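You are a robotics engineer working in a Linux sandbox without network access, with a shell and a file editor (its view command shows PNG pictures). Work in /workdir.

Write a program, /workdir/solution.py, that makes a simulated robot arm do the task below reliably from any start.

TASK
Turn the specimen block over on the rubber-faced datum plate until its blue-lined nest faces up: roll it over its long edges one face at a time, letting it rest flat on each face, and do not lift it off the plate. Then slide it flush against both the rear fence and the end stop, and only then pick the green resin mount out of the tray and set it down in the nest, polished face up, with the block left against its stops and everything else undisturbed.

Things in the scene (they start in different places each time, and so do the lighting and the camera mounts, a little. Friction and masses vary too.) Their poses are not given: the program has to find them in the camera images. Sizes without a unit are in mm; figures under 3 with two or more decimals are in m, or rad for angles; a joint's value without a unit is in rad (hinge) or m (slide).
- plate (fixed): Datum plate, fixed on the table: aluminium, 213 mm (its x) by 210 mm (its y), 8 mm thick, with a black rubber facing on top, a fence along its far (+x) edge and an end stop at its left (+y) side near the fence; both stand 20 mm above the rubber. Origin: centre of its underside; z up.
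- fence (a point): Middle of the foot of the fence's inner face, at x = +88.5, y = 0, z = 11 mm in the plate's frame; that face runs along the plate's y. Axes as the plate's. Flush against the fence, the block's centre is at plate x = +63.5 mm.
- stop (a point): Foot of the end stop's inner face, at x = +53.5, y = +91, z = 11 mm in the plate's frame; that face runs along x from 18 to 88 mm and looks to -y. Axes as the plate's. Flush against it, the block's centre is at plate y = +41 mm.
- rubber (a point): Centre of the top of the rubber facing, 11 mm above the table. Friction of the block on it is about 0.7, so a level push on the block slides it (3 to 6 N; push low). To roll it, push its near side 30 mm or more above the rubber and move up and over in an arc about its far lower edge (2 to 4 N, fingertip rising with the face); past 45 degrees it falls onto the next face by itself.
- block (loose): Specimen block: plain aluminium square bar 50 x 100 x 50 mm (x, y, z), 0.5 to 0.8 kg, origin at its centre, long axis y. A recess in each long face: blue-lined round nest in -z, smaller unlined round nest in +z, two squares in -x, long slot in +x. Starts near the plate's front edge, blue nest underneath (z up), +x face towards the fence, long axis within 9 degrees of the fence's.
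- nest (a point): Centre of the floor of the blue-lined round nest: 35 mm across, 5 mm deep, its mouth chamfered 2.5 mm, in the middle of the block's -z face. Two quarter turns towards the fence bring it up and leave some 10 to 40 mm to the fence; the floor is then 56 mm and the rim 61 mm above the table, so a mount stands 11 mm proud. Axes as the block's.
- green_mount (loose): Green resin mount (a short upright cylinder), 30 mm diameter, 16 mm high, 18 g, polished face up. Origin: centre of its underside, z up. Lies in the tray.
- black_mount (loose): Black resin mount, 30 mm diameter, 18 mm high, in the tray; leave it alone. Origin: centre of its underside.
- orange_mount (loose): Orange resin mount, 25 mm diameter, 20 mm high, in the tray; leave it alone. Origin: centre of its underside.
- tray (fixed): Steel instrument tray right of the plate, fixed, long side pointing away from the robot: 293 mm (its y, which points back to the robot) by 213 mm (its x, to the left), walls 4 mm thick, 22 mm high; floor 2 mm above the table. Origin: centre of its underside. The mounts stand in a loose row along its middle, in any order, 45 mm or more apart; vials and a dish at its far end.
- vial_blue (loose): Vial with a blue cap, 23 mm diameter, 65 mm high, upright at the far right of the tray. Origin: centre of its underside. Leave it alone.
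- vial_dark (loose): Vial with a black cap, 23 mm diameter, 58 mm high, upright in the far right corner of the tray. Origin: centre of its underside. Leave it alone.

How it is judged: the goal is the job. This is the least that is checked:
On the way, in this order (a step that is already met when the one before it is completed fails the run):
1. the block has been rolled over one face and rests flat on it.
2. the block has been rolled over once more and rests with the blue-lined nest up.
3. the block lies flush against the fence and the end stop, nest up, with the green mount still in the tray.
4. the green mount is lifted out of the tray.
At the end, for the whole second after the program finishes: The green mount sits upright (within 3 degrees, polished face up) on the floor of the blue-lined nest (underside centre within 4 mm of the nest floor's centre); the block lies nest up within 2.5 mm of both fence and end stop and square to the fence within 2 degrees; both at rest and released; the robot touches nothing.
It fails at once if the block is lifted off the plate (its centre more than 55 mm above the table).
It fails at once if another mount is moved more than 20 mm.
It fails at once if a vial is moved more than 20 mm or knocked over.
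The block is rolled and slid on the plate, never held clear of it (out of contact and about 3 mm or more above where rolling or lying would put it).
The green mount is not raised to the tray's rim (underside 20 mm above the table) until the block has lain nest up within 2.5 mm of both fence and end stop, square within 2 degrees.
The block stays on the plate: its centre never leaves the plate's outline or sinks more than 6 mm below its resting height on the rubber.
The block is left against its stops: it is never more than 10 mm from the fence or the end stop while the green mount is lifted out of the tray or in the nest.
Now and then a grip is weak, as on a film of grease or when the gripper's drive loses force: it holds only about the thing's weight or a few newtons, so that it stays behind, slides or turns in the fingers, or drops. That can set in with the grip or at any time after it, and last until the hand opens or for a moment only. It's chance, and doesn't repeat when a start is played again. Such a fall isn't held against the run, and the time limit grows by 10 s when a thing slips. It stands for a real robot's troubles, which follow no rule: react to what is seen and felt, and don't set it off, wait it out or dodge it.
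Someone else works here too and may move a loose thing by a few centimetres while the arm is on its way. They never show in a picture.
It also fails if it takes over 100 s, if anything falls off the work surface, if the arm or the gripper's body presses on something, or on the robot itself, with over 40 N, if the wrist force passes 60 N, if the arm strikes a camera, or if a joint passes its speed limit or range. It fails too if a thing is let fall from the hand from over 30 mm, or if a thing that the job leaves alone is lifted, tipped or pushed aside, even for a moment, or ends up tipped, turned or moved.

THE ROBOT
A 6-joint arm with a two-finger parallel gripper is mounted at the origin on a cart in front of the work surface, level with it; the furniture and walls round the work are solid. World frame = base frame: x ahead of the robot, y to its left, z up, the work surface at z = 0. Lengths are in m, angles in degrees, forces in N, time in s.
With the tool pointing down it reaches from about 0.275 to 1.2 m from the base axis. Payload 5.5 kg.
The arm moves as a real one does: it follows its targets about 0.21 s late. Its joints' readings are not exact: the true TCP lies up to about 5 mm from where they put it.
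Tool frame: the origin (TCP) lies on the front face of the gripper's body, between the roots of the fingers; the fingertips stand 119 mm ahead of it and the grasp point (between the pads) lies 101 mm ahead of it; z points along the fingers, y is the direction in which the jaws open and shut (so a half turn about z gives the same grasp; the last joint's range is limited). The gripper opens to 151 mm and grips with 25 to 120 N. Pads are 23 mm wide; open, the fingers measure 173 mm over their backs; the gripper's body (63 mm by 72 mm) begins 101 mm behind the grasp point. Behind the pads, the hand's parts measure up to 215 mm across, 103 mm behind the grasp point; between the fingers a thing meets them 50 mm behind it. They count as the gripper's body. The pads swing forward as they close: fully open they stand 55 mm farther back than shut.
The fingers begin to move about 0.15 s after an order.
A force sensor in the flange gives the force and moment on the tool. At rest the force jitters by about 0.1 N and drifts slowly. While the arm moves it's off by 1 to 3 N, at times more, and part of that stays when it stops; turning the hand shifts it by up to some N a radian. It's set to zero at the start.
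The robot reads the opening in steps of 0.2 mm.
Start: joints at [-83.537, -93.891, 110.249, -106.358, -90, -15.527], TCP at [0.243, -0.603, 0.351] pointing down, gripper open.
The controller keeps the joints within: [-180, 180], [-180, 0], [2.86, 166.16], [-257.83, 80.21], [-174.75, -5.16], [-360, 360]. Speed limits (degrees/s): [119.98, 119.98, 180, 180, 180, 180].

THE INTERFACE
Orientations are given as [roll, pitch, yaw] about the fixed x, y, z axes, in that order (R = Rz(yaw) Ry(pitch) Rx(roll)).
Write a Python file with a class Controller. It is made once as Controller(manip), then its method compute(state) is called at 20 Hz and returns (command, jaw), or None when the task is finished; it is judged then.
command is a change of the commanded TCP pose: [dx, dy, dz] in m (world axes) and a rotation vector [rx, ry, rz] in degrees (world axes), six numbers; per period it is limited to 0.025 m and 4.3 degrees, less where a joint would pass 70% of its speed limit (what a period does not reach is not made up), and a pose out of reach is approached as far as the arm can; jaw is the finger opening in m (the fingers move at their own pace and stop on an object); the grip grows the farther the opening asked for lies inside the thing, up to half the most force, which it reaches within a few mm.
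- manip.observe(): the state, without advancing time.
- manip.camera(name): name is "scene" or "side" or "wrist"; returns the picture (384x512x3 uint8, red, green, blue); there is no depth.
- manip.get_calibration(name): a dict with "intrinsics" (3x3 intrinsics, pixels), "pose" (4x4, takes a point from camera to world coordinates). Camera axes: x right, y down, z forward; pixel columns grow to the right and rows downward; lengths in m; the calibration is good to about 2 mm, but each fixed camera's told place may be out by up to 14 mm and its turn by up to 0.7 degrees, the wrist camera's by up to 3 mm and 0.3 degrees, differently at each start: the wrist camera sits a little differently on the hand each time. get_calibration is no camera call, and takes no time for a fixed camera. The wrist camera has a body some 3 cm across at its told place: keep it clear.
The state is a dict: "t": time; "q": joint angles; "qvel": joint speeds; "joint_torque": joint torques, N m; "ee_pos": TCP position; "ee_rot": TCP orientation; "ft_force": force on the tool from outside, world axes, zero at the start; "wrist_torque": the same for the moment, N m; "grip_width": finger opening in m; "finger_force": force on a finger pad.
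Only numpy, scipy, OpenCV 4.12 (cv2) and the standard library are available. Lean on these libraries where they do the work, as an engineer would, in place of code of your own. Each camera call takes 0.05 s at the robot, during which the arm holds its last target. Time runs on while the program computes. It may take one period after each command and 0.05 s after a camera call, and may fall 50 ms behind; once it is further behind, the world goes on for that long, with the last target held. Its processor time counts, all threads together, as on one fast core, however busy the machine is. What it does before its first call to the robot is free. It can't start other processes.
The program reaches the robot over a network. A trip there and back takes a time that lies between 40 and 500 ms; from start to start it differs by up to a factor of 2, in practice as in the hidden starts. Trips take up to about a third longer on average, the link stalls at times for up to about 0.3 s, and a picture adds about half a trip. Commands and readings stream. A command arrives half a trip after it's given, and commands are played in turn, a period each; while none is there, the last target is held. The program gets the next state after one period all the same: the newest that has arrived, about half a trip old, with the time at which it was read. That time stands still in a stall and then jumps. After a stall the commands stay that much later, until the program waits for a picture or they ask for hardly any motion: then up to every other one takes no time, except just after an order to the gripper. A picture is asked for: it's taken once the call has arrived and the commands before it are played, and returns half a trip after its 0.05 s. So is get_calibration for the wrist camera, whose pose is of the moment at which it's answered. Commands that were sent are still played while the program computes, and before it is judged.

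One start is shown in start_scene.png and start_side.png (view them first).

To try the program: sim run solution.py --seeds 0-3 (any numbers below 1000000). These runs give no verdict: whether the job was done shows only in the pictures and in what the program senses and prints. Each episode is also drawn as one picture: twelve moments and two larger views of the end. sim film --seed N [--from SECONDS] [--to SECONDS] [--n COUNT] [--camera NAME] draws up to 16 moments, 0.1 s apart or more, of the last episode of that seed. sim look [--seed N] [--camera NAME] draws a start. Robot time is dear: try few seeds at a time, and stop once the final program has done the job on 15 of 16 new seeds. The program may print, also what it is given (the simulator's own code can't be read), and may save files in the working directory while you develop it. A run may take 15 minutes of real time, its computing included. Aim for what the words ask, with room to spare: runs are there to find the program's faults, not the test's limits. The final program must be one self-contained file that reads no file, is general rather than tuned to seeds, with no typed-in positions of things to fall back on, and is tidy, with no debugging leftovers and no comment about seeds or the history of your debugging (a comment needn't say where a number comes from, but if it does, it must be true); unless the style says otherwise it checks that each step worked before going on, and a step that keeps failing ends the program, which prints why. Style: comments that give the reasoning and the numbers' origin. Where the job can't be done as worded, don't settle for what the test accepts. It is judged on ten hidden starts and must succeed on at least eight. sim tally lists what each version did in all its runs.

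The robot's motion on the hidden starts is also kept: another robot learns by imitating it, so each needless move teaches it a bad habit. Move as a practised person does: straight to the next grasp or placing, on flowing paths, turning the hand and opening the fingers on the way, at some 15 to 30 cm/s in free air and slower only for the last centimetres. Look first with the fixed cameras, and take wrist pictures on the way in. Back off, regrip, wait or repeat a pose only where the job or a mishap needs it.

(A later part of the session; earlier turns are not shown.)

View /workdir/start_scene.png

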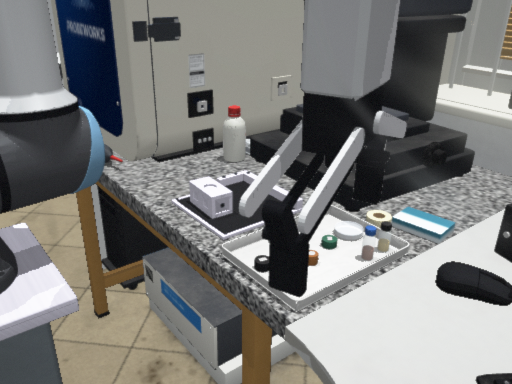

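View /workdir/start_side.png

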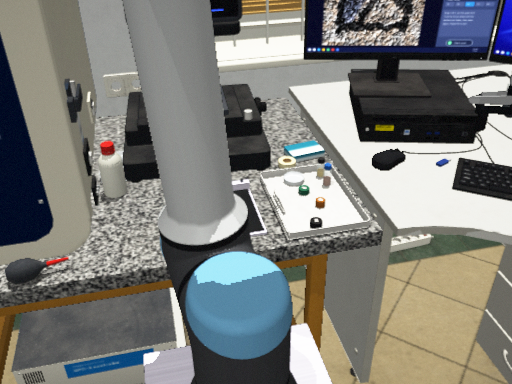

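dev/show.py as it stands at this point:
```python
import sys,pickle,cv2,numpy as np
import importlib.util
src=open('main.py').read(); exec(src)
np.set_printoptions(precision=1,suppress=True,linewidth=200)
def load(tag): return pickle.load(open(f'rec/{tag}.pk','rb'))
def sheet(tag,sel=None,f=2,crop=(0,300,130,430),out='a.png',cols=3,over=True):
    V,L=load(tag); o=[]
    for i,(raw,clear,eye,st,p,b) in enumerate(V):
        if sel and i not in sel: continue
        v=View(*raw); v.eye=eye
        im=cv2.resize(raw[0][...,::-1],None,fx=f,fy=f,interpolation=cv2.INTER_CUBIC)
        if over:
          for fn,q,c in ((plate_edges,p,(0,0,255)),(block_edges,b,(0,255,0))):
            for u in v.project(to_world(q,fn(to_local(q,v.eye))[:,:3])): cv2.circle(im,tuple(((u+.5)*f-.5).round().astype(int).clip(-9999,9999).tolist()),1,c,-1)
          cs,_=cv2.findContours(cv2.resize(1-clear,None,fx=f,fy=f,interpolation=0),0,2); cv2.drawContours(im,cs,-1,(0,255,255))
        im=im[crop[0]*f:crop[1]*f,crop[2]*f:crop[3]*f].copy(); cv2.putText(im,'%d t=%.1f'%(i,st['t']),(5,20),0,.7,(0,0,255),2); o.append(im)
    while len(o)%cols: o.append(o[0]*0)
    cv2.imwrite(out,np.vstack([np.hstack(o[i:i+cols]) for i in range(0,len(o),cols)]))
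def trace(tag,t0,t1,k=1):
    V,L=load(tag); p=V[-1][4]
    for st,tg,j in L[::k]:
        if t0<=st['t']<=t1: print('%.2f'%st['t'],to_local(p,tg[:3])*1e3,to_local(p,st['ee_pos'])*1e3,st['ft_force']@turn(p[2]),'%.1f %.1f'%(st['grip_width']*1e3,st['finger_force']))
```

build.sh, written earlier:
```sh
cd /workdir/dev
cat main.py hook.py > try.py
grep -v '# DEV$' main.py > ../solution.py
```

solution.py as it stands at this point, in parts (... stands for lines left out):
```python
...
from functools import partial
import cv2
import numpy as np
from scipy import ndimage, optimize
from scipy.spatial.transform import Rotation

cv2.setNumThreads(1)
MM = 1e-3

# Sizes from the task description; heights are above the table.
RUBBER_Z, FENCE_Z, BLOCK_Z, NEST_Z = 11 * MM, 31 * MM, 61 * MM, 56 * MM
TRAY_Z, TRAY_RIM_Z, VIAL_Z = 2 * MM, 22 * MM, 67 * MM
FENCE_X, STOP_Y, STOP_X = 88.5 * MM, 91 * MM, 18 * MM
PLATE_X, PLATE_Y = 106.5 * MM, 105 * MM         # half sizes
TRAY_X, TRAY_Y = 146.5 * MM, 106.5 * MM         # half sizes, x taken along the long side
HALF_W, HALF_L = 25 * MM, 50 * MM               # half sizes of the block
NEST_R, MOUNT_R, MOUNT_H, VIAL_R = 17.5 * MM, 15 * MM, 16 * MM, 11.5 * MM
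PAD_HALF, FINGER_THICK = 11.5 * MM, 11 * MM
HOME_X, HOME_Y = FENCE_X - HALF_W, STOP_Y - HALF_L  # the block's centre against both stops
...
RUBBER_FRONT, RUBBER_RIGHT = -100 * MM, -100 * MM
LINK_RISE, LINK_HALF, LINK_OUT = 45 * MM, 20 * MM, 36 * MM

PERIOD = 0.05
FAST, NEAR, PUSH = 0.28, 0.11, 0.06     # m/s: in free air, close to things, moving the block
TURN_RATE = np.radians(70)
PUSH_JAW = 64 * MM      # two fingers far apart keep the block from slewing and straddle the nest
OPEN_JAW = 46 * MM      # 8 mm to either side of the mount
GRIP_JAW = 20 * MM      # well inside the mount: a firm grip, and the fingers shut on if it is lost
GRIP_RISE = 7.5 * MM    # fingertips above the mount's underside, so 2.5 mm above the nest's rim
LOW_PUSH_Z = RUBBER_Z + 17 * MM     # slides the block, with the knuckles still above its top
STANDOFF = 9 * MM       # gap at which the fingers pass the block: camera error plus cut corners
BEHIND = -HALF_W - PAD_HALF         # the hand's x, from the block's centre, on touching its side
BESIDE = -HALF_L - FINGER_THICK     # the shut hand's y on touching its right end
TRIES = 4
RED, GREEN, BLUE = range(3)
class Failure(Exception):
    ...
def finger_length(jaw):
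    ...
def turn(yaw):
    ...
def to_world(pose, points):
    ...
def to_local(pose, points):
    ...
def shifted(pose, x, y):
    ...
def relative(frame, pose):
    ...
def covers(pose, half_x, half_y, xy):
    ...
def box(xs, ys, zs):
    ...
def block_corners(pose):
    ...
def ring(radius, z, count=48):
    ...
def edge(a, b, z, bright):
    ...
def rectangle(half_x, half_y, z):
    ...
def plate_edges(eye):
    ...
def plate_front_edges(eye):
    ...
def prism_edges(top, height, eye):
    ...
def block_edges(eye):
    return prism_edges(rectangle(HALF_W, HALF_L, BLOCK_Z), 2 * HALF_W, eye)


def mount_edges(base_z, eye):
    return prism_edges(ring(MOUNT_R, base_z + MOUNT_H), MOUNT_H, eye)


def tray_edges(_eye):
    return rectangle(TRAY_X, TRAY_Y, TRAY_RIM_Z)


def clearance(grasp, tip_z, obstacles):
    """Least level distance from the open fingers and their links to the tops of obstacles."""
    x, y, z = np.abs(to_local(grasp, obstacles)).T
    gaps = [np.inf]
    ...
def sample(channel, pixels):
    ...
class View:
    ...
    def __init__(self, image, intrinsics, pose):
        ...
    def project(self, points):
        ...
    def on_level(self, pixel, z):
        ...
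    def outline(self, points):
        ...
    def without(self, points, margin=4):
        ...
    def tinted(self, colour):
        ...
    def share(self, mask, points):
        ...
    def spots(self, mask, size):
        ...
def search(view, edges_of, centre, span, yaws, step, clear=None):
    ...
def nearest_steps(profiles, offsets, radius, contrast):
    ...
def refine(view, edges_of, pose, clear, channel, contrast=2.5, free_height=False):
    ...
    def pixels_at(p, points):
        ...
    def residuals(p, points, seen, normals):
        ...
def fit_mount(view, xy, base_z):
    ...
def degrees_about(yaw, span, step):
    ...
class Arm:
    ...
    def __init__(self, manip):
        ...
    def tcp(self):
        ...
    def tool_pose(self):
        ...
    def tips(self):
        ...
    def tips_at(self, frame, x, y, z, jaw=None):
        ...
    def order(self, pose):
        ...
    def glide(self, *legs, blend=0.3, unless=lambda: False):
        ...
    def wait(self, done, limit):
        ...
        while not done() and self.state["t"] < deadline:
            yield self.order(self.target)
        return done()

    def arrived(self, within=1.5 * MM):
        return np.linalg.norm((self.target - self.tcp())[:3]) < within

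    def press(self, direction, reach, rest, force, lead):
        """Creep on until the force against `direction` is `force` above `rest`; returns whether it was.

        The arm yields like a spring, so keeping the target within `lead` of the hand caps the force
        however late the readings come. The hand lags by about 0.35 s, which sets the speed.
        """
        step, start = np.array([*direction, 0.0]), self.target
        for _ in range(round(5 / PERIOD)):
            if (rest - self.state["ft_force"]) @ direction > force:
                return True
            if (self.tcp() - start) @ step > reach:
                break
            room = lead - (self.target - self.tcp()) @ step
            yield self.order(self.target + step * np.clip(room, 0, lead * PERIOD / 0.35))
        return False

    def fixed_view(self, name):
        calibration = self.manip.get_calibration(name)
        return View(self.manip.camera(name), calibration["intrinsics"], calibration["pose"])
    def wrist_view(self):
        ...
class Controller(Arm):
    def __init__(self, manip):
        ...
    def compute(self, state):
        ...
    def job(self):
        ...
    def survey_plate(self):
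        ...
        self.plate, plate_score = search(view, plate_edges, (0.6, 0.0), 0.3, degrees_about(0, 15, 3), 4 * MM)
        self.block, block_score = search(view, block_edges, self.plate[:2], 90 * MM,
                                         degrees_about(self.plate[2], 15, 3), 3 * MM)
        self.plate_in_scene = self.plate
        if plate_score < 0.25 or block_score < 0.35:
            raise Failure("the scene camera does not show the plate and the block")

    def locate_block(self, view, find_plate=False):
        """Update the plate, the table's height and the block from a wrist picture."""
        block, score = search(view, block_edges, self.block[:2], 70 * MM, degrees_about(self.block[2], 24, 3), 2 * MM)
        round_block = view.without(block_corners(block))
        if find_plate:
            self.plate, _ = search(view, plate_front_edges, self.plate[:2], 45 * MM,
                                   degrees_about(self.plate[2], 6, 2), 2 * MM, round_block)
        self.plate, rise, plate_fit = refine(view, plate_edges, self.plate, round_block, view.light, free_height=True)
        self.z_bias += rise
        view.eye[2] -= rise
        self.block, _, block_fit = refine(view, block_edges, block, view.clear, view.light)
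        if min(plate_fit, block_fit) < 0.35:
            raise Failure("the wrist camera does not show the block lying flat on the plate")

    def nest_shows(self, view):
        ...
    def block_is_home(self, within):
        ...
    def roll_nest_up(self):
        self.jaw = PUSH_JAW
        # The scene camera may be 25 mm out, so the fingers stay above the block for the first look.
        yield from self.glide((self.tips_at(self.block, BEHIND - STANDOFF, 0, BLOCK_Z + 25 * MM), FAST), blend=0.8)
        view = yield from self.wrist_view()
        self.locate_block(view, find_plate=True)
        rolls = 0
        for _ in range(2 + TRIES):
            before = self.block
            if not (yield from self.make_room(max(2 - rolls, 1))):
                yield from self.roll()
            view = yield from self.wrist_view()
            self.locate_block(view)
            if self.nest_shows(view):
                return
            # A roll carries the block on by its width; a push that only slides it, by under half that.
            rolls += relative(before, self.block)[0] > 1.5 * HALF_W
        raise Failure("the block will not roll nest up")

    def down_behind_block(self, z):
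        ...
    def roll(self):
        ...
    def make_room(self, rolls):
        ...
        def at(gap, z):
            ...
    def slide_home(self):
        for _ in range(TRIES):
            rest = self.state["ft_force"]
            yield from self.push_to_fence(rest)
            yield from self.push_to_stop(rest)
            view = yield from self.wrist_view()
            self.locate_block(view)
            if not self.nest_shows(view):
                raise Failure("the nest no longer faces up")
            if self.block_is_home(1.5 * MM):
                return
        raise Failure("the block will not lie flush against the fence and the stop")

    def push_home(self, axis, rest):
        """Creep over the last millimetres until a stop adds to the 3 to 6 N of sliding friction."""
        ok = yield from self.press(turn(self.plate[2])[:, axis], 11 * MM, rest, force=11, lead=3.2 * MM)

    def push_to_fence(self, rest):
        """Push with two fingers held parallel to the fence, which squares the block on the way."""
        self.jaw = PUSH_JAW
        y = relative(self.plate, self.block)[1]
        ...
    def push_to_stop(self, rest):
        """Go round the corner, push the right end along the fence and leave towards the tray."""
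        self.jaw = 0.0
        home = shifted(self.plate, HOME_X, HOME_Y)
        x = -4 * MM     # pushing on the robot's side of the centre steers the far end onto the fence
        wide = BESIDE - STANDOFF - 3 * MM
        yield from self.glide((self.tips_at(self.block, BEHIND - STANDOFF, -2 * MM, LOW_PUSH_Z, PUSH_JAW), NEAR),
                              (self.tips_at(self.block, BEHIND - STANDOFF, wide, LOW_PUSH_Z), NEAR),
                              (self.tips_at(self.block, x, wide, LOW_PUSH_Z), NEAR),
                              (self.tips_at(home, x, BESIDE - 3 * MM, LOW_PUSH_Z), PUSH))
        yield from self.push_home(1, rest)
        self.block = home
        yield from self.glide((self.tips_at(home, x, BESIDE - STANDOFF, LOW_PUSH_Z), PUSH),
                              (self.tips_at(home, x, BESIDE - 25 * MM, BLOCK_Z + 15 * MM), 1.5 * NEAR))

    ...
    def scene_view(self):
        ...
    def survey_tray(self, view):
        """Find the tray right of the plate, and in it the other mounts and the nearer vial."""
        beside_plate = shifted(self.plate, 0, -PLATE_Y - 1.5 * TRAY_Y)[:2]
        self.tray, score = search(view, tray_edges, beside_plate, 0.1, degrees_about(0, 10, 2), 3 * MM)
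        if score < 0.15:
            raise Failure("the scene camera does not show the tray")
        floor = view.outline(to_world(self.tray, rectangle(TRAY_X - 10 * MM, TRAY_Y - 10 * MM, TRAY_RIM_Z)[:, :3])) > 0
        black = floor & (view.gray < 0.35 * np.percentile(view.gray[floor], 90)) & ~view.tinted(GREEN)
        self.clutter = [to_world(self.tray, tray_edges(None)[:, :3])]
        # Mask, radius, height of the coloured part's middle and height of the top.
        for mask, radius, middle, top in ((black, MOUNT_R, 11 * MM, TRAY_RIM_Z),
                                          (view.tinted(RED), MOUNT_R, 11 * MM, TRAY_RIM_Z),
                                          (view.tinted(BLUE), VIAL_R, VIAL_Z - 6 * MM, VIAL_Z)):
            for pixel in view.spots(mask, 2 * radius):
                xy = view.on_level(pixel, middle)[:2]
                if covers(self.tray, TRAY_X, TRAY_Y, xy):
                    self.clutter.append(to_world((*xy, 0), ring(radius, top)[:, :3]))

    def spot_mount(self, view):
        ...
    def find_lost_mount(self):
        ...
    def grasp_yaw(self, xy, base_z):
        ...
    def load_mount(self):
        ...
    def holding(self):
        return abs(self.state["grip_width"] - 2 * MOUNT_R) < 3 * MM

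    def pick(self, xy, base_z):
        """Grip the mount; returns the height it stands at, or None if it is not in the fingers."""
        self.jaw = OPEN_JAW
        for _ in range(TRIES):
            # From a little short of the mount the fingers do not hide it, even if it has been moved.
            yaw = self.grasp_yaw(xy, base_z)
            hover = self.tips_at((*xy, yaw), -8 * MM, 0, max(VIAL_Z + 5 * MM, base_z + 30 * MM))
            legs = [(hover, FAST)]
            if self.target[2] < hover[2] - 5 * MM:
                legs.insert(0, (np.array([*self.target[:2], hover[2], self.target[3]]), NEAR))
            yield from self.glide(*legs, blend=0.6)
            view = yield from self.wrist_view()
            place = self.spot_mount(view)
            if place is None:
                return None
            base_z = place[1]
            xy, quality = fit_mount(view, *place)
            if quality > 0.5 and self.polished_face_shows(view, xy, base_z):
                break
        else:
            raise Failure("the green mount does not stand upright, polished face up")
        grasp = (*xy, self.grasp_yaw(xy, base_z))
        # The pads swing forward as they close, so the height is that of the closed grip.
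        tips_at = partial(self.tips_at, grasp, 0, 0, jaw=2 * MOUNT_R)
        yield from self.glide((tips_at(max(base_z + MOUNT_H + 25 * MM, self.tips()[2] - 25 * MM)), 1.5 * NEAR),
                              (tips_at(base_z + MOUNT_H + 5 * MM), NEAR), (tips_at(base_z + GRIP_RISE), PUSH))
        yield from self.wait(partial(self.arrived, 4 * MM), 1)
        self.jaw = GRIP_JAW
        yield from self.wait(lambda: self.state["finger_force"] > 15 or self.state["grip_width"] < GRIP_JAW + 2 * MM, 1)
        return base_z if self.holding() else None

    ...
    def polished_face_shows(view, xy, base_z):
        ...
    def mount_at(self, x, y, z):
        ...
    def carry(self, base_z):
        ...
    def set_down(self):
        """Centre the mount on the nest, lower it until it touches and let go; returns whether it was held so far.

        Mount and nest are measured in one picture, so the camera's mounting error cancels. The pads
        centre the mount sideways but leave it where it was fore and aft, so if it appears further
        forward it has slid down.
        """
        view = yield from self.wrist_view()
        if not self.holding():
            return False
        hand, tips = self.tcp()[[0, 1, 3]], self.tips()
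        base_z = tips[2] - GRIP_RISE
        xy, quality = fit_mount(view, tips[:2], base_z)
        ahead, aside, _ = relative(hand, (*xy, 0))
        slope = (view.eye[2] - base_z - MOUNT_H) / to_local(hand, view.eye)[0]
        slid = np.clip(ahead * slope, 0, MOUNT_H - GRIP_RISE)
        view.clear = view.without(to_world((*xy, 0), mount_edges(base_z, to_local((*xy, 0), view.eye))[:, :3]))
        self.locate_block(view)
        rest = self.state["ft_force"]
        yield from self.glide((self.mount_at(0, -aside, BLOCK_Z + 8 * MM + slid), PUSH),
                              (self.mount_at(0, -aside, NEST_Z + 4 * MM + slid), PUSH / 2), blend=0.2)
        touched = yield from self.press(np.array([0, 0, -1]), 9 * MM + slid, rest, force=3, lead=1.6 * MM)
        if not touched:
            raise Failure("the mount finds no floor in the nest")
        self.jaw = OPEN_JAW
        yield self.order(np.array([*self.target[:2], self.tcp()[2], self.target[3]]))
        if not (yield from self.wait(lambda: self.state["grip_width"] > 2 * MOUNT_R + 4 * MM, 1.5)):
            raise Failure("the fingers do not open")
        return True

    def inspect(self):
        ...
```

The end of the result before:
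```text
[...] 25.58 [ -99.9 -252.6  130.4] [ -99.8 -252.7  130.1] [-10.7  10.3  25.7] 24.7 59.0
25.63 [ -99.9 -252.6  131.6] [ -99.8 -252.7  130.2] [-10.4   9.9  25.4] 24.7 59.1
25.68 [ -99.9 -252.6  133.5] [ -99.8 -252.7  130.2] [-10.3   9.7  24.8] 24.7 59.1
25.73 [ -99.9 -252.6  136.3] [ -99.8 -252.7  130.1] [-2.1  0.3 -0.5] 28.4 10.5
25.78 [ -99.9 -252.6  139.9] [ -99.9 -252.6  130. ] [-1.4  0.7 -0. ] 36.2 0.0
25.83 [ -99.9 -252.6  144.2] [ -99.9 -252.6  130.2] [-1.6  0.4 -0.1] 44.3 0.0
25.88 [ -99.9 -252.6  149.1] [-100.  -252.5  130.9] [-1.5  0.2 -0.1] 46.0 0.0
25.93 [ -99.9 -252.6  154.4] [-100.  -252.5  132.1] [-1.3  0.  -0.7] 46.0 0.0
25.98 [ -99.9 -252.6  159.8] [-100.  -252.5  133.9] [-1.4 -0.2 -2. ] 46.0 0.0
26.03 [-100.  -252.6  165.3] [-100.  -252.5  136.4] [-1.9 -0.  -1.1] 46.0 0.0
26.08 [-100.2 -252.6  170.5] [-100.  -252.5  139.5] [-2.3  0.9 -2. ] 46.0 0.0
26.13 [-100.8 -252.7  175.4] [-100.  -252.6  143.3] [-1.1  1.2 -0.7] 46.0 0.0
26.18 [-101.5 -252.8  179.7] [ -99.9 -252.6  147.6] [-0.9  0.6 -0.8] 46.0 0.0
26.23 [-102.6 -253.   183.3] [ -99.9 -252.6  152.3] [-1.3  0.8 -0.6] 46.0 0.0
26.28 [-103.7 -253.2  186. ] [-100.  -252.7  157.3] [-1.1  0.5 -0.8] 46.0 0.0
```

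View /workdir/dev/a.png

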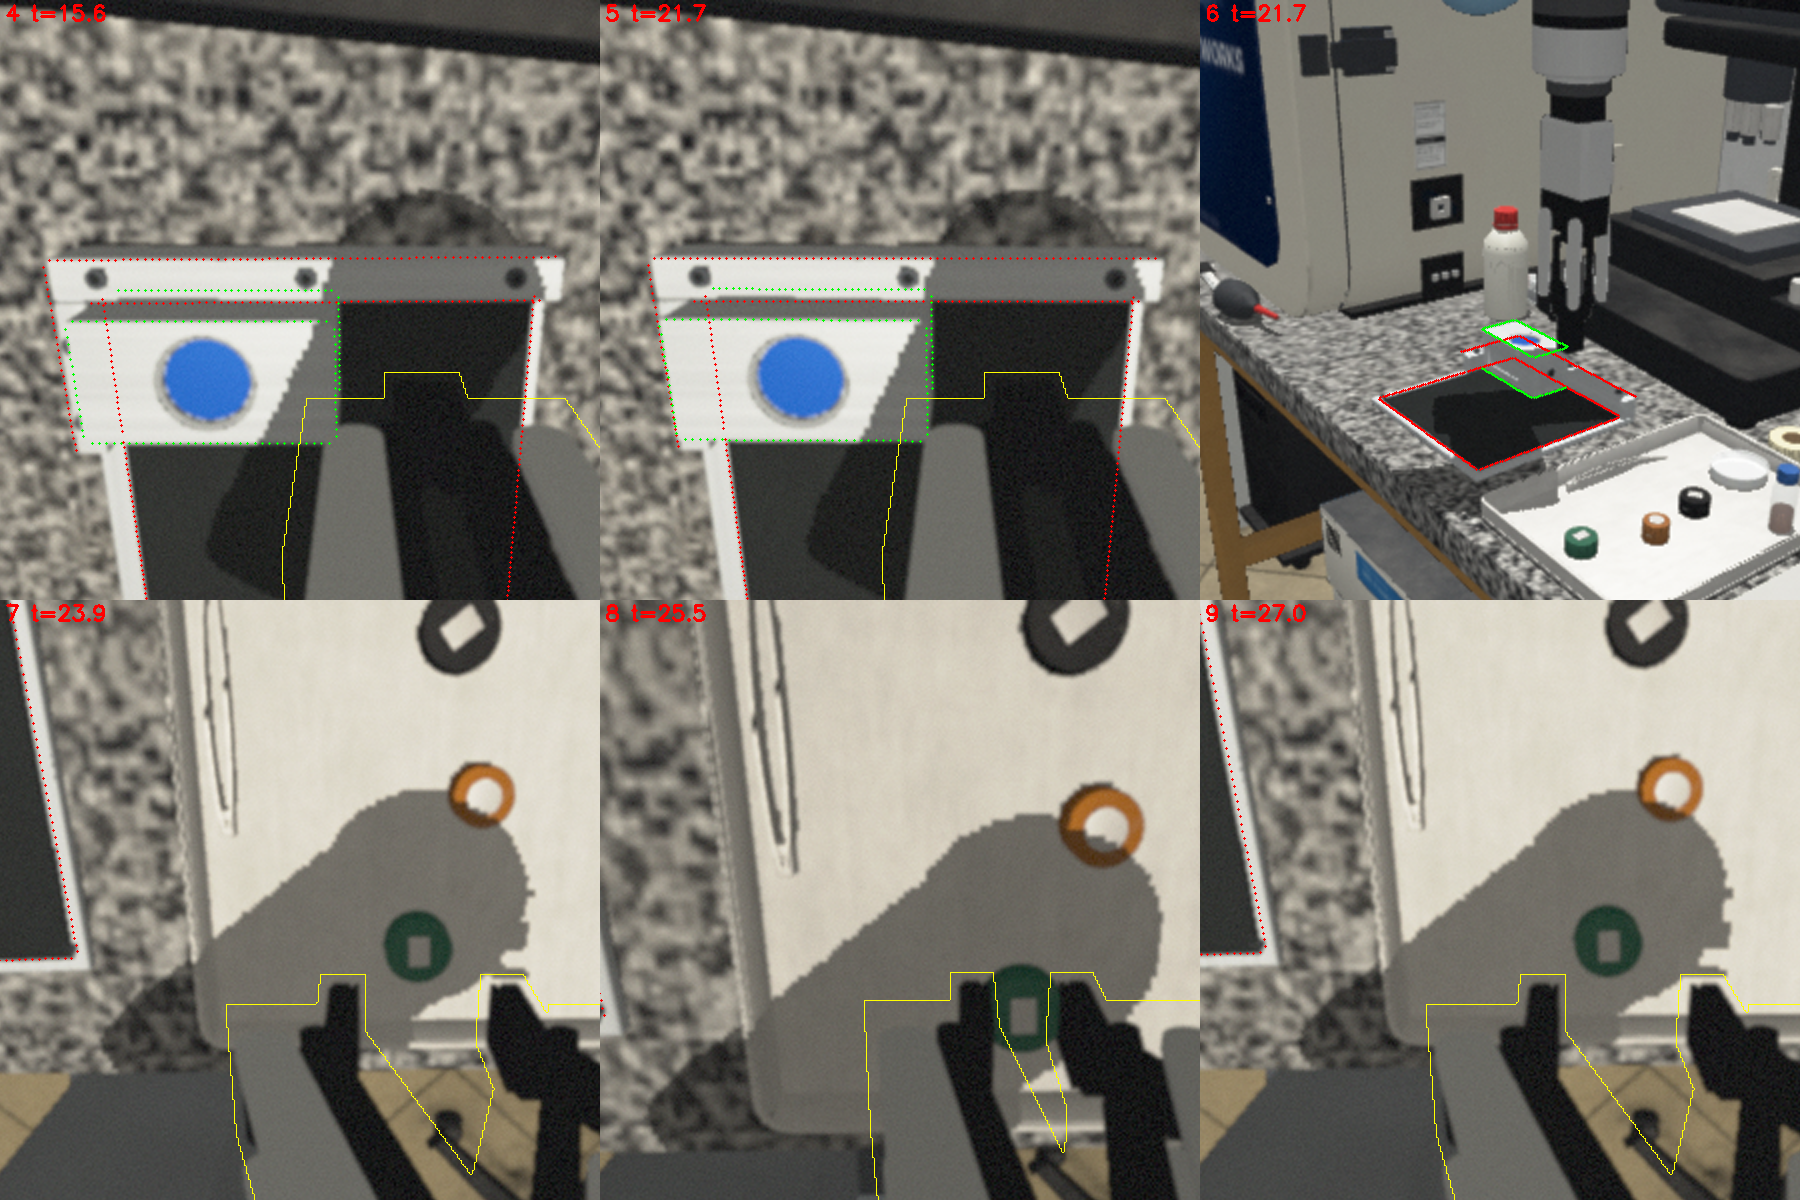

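```bash
cd /workdir/dev; cat > t3.py <<'E'
from show import *
import glob,time
np.set_printoptions(precision=3)
def tray2(eye):
    rim=rectangle(TRAY_X,TRAY_Y,TRAY_RIM_Z)
    inner=rectangle(TRAY_X-4*MM,TRAY_Y-4*MM,TRAY_RIM_Z)
    inner=inner[np.sum((eye-inner[:,:3])*inner[:,3:],axis=1)>0]
    return np.vstack([rim,inner*(1,1,1,-1,-1,1),inner-(0,0,TRAY_RIM_Z-TRAY_Z,0,0,0)])
o=[]
for f in sorted(glob.glob('rec/*.pk')):
    V,L=pickle.load(open(f,'rb'))
    sc=[x for x in V[1:] if abs(x[0][1][0,0]-473)<1]
    if not sc: continue
    raw,clear,eye,st,p,b=sc[0]; v=View(*raw); v.eye=eye
    im=cv2.resize(raw[0][...,::-1],None,fx=2,fy=2,interpolation=cv2.INTER_CUBIC)
    for fn,c,step in ((tray_edges,(0,0,255),.003),(tray2,(0,255,0),.002)):
        t=time.time();q,s=search(v,fn,shifted(p,0,-PLATE_Y-1.5*TRAY_Y)[:2],.1,degrees_about(0,10,2),step); print(f,q,s,time.time()-t)
        for u in v.project(to_world(q,fn(to_local(q,v.eye))[:,:3]))[::2]: cv2.circle(im,tuple(((u+.5)*2-.5).round().astype(int).tolist()),1,c,-1)
    o.append(im[340:680,380:880])
while len(o)%4:o.append(o[0]*0)
cv2.imwrite('a.png',np.vstack([np.hstack(o[i:i+4]) for i in range(0,len(o),4)]))
E
python3 t3.py
```

View /workdir/dev/a.png

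```text
rec/04641.pk [ 0.506 -0.314 -0.035] 0.39509475 0.03231167793273926
rec/04641.pk [ 0.542 -0.298 -0.035] 0.27402174 0.10571551322937012
rec/07514.pk [ 0.56  -0.295  0.   ] 0.6150145 0.029516935348510742
rec/07514.pk [ 0.558 -0.297  0.   ] 0.42435384 0.10560083389282227
```

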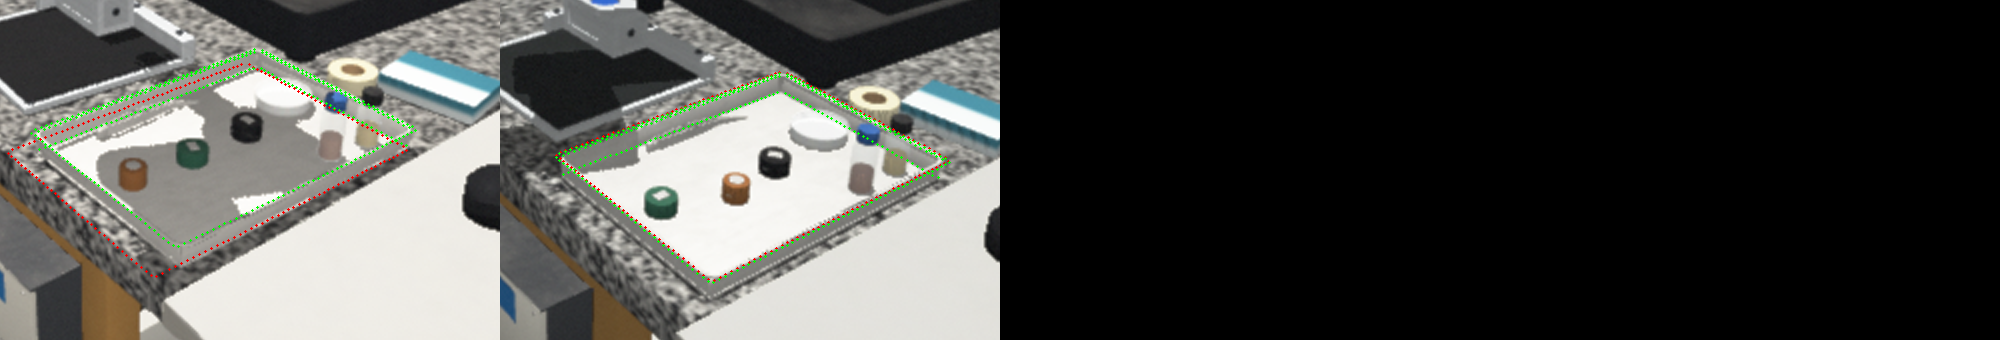

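```bash
cd /workdir/dev; python3 - <<'E'
s=open('main.py').read()
def rep(a,b):
    global s
    assert s.count(a)==1,(s.count(a),a)
    s=s.replace(a,b)
rep('''def tray_edges(_eye):
    return rectangle(TRAY_X, TRAY_Y, TRAY_RIM_Z)
''','''def tray_edges(eye):
    """The outside of the tray, and the top and foot of the walls whose inner side shows."""
    inner = rectangle(TRAY_X - TRAY_WALL, TRAY_Y - TRAY_WALL, TRAY_RIM_Z)
    inner = inner[np.sum((eye - inner[:, :3]) * inner[:, 3:], axis=1) > 0]
    return np.vstack([prism_edges(rectangle(TRAY_X, TRAY_Y, TRAY_RIM_Z), TRAY_RIM_Z, eye),
                      inner * (1, 1, 1, -1, -1, 1), inner - (0, 0, TRAY_RIM_Z - TRAY_Z, 0, 0, 0)])
''')
rep("TRAY_Z, TRAY_RIM_Z, VIAL_Z = 2 * MM, 22 * MM, 67 * MM","TRAY_Z, TRAY_RIM_Z, TRAY_WALL, VIAL_Z = 2 * MM, 22 * MM, 4 * MM, 67 * MM")
rep("degrees_about(0, 10, 2), 3 * MM)\n        if score < 0.15","degrees_about(0, 8, 2), 2 * MM)\n        if score < 0.1")
rep("""        black = floor & (view.gray < 0.35 * np.percentile(view.gray[floor], 90)) & ~view.tinted(GREEN)
        self.clutter = [to_world(self.tray, tray_edges(None)[:, :3])]
""","""        coloured = ndimage.binary_dilation(view.tinted(GREEN) | view.tinted(RED), iterations=3)
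        black = floor & ~coloured & (view.gray < 0.35 * np.percentile(view.gray[floor], 90))
        self.clutter = [to_world(self.tray, rectangle(TRAY_X - TRAY_WALL, TRAY_Y - TRAY_WALL, TRAY_RIM_Z)[:, :3])]
""")
rep("GRIP_JAW = 20 * MM      # well inside the mount: a firm grip, and the fingers shut on if it is lost","GRIP_JAW = 25 * MM      # 5 mm inside the mount")
rep('''        return abs(self.state["grip_width"] - 2 * MOUNT_R) < 3 * MM
''','''        """Empty fingers shut to their order and feel nothing; a weak grip feels little but stays wide."""
        return self.state["finger_force"] > 5 or self.state["grip_width"] > 2 * MOUNT_R - 3 * MM
''')
rep('''self.state["finger_force"] > 15 or self.state["grip_width"] < GRIP_JAW + 2 * MM, 1)''','''self.state["finger_force"] > 10 or not self.holding(), 0.8)''')
rep('''    def press(self, direction, reach, rest, force, lead):
        """Creep on until the force against `direction` is `force` above `rest`; returns whether it was.

        The arm yields like a spring, so keeping the target within `lead` of the hand caps the force
        however late the readings come. The hand lags by about 0.35 s, which sets the speed.
        """
        step, start = np.array([*direction, 0.0]), self.target
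        for _ in range(round(5 / PERIOD)):
            if (rest - self.state["ft_force"]) @ direction > force:
                return True
            if (self.tcp() - start) @ step > reach:
                break
            room = lead - (self.target - self.tcp()) @ step
''','''    def press(self, direction, reach, rest, rise, least, lead):
        """Creep on until something stops the hand; returns whether anything did within `reach`.

        That is when the resistance (from the reading at `rest`) has climbed by `rise` from its lowest,
        so that steady friction does not count, and is at least `least`. The arm yields like a spring,
        so keeping the target within `lead` of the hand caps the force however late the readings come.
        The hand lags by about 0.35 s, which sets the speed.
        """
        step, start, lowest = np.array([*direction, 0.0]), self.target, np.inf
        for _ in range(round(4 / PERIOD)):
            resistance = (rest - self.state["ft_force"]) @ direction
            lowest = min(lowest, resistance)
            if resistance > np.clip(lowest + rise, least, 20):
                return True
            if (self.tcp() - start) @ step > reach:
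                break
            room = lead - (self.target - self.tcp()) @ step
''')
rep('''        """Creep over the last millimetres until a stop adds to the 3 to 6 N of sliding friction."""
        ok = yield from self.press(turn(self.plate[2])[:, axis], 11 * MM, rest, force=11, lead=3.2 * MM)
''','''        """Creep over the last millimetres until a stop adds to the 3 to 6 N of sliding friction.

        The hand yields by about 1 mm for 11 N towards the fence and for 7 N towards the stop.
        """
        lead = (2 * MM, 3.2 * MM)[axis]
        ok = yield from self.press(turn(self.plate[2])[:, axis], 10 * MM, rest, rise=5, least=9, lead=lead)
''')
rep("rest, force=3, lead=1.6 * MM)","rest, rise=2.5, least=2, lead=1.6 * MM)")
rep("""                              (self.tips_at(self.block, x, wide, LOW_PUSH_Z), NEAR),
""","""                              (self.tips_at(self.block, x + MM, wide, LOW_PUSH_Z), NEAR),
""")
rep('''    def locate_block(self, view, find_plate=False):
        """Update the plate, the table's height and the block from a wrist picture."""''','''    def locate_block(self, view, find_plate=False, find_height=False):
        """Update the plate and the block from a wrist picture.

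        The table's height follows from the rubber's apparent width, if both its sides show well.
        """''')
rep("view.light, free_height=True)","view.light, free_height=find_height)")
rep("self.locate_block(view, find_plate=True)","self.locate_block(view, find_plate=True, find_height=True)")
rep("""            self.locate_block(view)
            if self.nest_shows(view):
                return
""","""            self.locate_block(view, find_height=True)
            if self.nest_shows(view):
                return
""")
open('main.py','w').write(s)
E
cat > touch.py <<'E'
_C2 = Controller
class Controller(_C2):
    def job(s):
        yield from super().job()
        s.jaw = PUSH_JAW
        yield from s.glide((s.tips_at(s.block, 0, 0, BLOCK_Z + 10*MM), NEAR))
        yield from s.wait(s.arrived, 2); rest = s.state['ft_force']
        yield from s.press(np.array([0, 0, -1]), 22*MM, rest, 2.5, 2, 1.5*MM)
        z = s.tips()[2] - BLOCK_Z
        print('TOUCH corrected %.1f raw %.1f' % (z*1e3, (z+s.z_bias)*1e3))
E
sh build.sh; cat try.py touch.py > try2.py; cd ..; sim run dev/try2.py --seeds 2-5
```

```text
seed 2: ran (29.34 s, 0.63 s of it while the program computed)
  peaks (forces smoothed over 0.04 s; joint_speed as a share of its limit): {'wrist_N': 22.73, 'joint_speed': 0.31}
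  printed:
    survey [ 0.548  -0.024  -0.1047] [ 0.488  -0.012  -0.2094] 0.46188584 0.7547009
    look 3.8 [ 0.5478 -0.0323 -0.0924] zb -1.4 blk [-60.6   5.4  -7.2] q 1.00 0.76 0.78
    look 6.7 [ 0.5476 -0.0324 -0.0934] zb -0.9 blk [-11.6  -0.9  -7.1] q 1.00 0.85 0.93
    look 9.4 [ 0.5477 -0.0324 -0.092 ] zb -1.1 blk [37.6 -7.2 -7.3] q 0.98 0.86 0.90
      pushed 0 True 12.8 2.3
      pushed 1 True 16.0 -0.3
    look 17.3 [ 0.5477 -0.0324 -0.0927] zb -1.1 blk [63.5 41.7 -0.2] q 0.92 0.51 0.67
    tray [ 0.5412 -0.298  -0.0349] 0.28 [[33.0, 4.0], [136.0, -14.0], [-105.0, 2.0], [70.0, -70.0]]
    mount at (array([ 0.5035, -0.2965]), 0.002)
    mount fit 19.5 [ 0.5087 -0.2915] 0.002 off [13.2  4.7] q 0.67 face True yaw 0.0
    grip 20.9 0.028006000000000003 22.601009087302373 [-5.7019  5.8162 21.9461]
    carried 22.9 0.026334 43.60914543271065 [ 0.6105 -0.0093  0.0841]
    look 23.3 [ 0.5482 -0.0332 -0.0904] zb -1.1 blk [121.3 -15.2  -0.2] q 0.85 0.30 0.36
    in hand ahead 0.4 aside -1.3 slid 1.0 q 0.78
    touch False 27.9 z -5.4 [ 0.0018  0.2142 -0.2287]
    Stopped: the mount finds no floor in the nest.
    rec 04641
seed 3: ran (28.79 s, 0.65 s of it while the program computed)
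  peaks (forces smoothed over 0.04 s; joint_speed as a share of its limit): {'wrist_N': 22.95, 'joint_speed': 0.29}
  printed:
    survey [ 0.536  -0.044   0.0524] [ 0.47  -0.053  0.   ] 0.47748673 0.70061445
    look 3.6 [ 0.545  -0.0358  0.0284] zb -1.0 blk [-69.7  -6.6  -5.5] q 0.97 0.78 0.73
    look 6.5 [ 0.5439 -0.0366  0.028 ] zb -0.7 blk [-18.9 -12.7  -5.5] q 0.97 0.82 0.87
    look 9.2 [ 0.5448 -0.0367  0.0271] zb -0.3 blk [ 30.2 -16.4  -5.4] q 0.70 0.82 0.88
      pushed 0 True 12.3 0.1
      pushed 1 True 15.6 -1.2
    look 16.8 [ 0.5444 -0.0364  0.028 ] zb -0.3 blk [63.8 41.3  0. ] q 0.72 0.46 0.53
    tray [ 0.5578 -0.297   0.    ] 0.24 [[23.0, -4.0], [131.0, -23.0], [-36.0, -17.0], [67.0, -70.0]]
    mount at (array([ 0.456, -0.289]), 0.002)
    mount fit 19.2 [ 0.453  -0.2932] 0.002 off [ 5.1 -4.2] q 0.59 face True yaw 0.0
    grip 20.5 0.028006000000000003 21.76365995546803 [-6.5344  3.5577 19.7744]
    carried 22.6 0.026334 42.52422675490379 [ 0.5995 -0.0086  0.0842]
    look 23.1 [ 0.5453 -0.0375  0.0286] zb -0.3 blk [121.7 -10.2  -0.8] q 0.82 0.27 0.37
    in hand ahead -0.0 aside -0.7 slid 0.0 q 0.66
    touch False 27.4 z -5.4 [-0.1771  0.2218  0.1102]
    Stopped: the mount finds no floor in the nest.
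    rec 07514
seed 4: ran (26.72 s, 0.75 s of it while the program computed)
  peaks (forces smoothed over 0.04 s; joint_speed as a share of its limit): {'wrist_N': 26.08, 'joint_speed': 0.31}
  printed:
    survey [ 0.568  -0.008  -0.1047] [ 0.505  -0.011  -0.2094] 0.53852326 0.76695395
    look 3.8 [ 0.5707 -0.0128 -0.0896] zb -4.4 blk [-60.4  -9.   -5.2] q 0.98 0.81 0.82
    look 6.9 [ 0.5709 -0.0134 -0.0911] zb -3.8 blk [ -9.9 -13.5  -4.8] q 0.89 0.83 0.85
    look 9.6 [ 0.5708 -0.0136 -0.0903] zb -3.8 blk [ 40.7 -17.6  -4.7] q 0.94 0.83 0.80
      pushed 0 True 12.2 -0.6
      pushed 1 True 15.3 -3.0
    look 16.5 [ 0.5705 -0.0135 -0.0906] zb -3.8 blk [63.4 41.8 -0.1] q 0.84 0.48 0.55
    tray [ 0.5565 -0.2971  0.    ] 0.44 [[22.0, 13.0], [-114.0, -2.0], [72.0, -73.0]]
    mount at (array([ 0.5149, -0.2938]), 0.002)
    mount fit 18.9 [ 0.5152 -0.2926] 0.002 off [8.3 1.2] q 0.62 face True yaw 0.0
    grip 20.2 0.028006000000000003 24.627176267676987 [-2.0689  3.2263 23.5884]
    carried 22.3 0.026334 46.595793664455414 [0.6314 0.0062 0.0842]
    look 22.8 [ 0.5709 -0.0146 -0.0873] zb -3.8 blk [77.6 40.4 -0. ] q 0.98 0.27 0.50
    in hand ahead 0.4 aside -0.6 slid 0.9 q 0.96
    touch True 23.9 z 5.4 [-4.679   0.8269  9.0257]
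    look 25.3 [ 0.5706 -0.0148 -0.09  ] zb -3.8 blk [135.  117.    1.6] q 0.89 0.36 0.52
    Stopped: the block has left its stops.
    rec 13147
seed 5: ran (24.29 s, 0.64 s of it while the program computed)
  peaks (forces smoothed over 0.04 s; joint_speed as a share of its limit): {'wrist_N': 27.5, 'joint_speed': 0.31}
  printed:
    survey [ 0.564   0.004  -0.0524] [ 0.498   0.001  -0.1047] 0.50233525 0.6620718
    look 4.0 [ 0.568   0.0107 -0.0451] zb -3.8 blk [-70.6  -8.7  -7.3] q 0.99 0.78 0.60
    look 7.1 [ 0.5673  0.0102 -0.0459] zb -3.0 blk [-17.5 -16.4  -7.4] q 0.98 0.86 0.84
    look 9.9 [ 0.568   0.0102 -0.0461] zb -2.8 blk [ 34.4 -22.5  -7.5] q 0.72 0.86 0.82
      pushed 0 True 12.5 -2.1
      pushed 1 True 16.1 -0.8
    look 17.5 [ 0.5679  0.0107 -0.0458] zb -2.8 blk [63.4 41.7 -0.1] q 0.85 0.44 0.58
    tray [ 0.5478 -0.2897  0.    ] 0.36 [[-109.0, 9.0], [137.0, -21.0], [-32.0, -12.0], [73.0, -68.0]]
    mount at (array([ 0.587 , -0.2778]), 0.002)
    mount fit 20.0 [ 0.5812 -0.2834] 0.002 off [ 2.1 -7. ] q 0.41 face True yaw -10.0
    mount fit 21.0 [ 0.5841 -0.2817] 0.002 off [10.7  0.3] q 0.43 face True yaw -10.0
    mount fit 21.9 [ 0.5803 -0.281 ] 0.002 off [ 4.1 -0.7] q 0.43 face True yaw -10.0
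    mount fit 22.9 [ 0.5796 -0.2811] 0.002 off [ 7.3 -0.1] q 0.45 face True yaw 0.0
    Stopped: the green mount does not stand upright, polished face up.
    rec 13306
seed 2 drawn, picture: /workdir/pics/film_22_2.png
seed 3 drawn, picture: /workdir/pics/film_22_3.png
seed 4 drawn, picture: /workdir/pics/film_22_4.png
seed 5 drawn, picture: /workdir/pics/film_22_5.png
4 run
```

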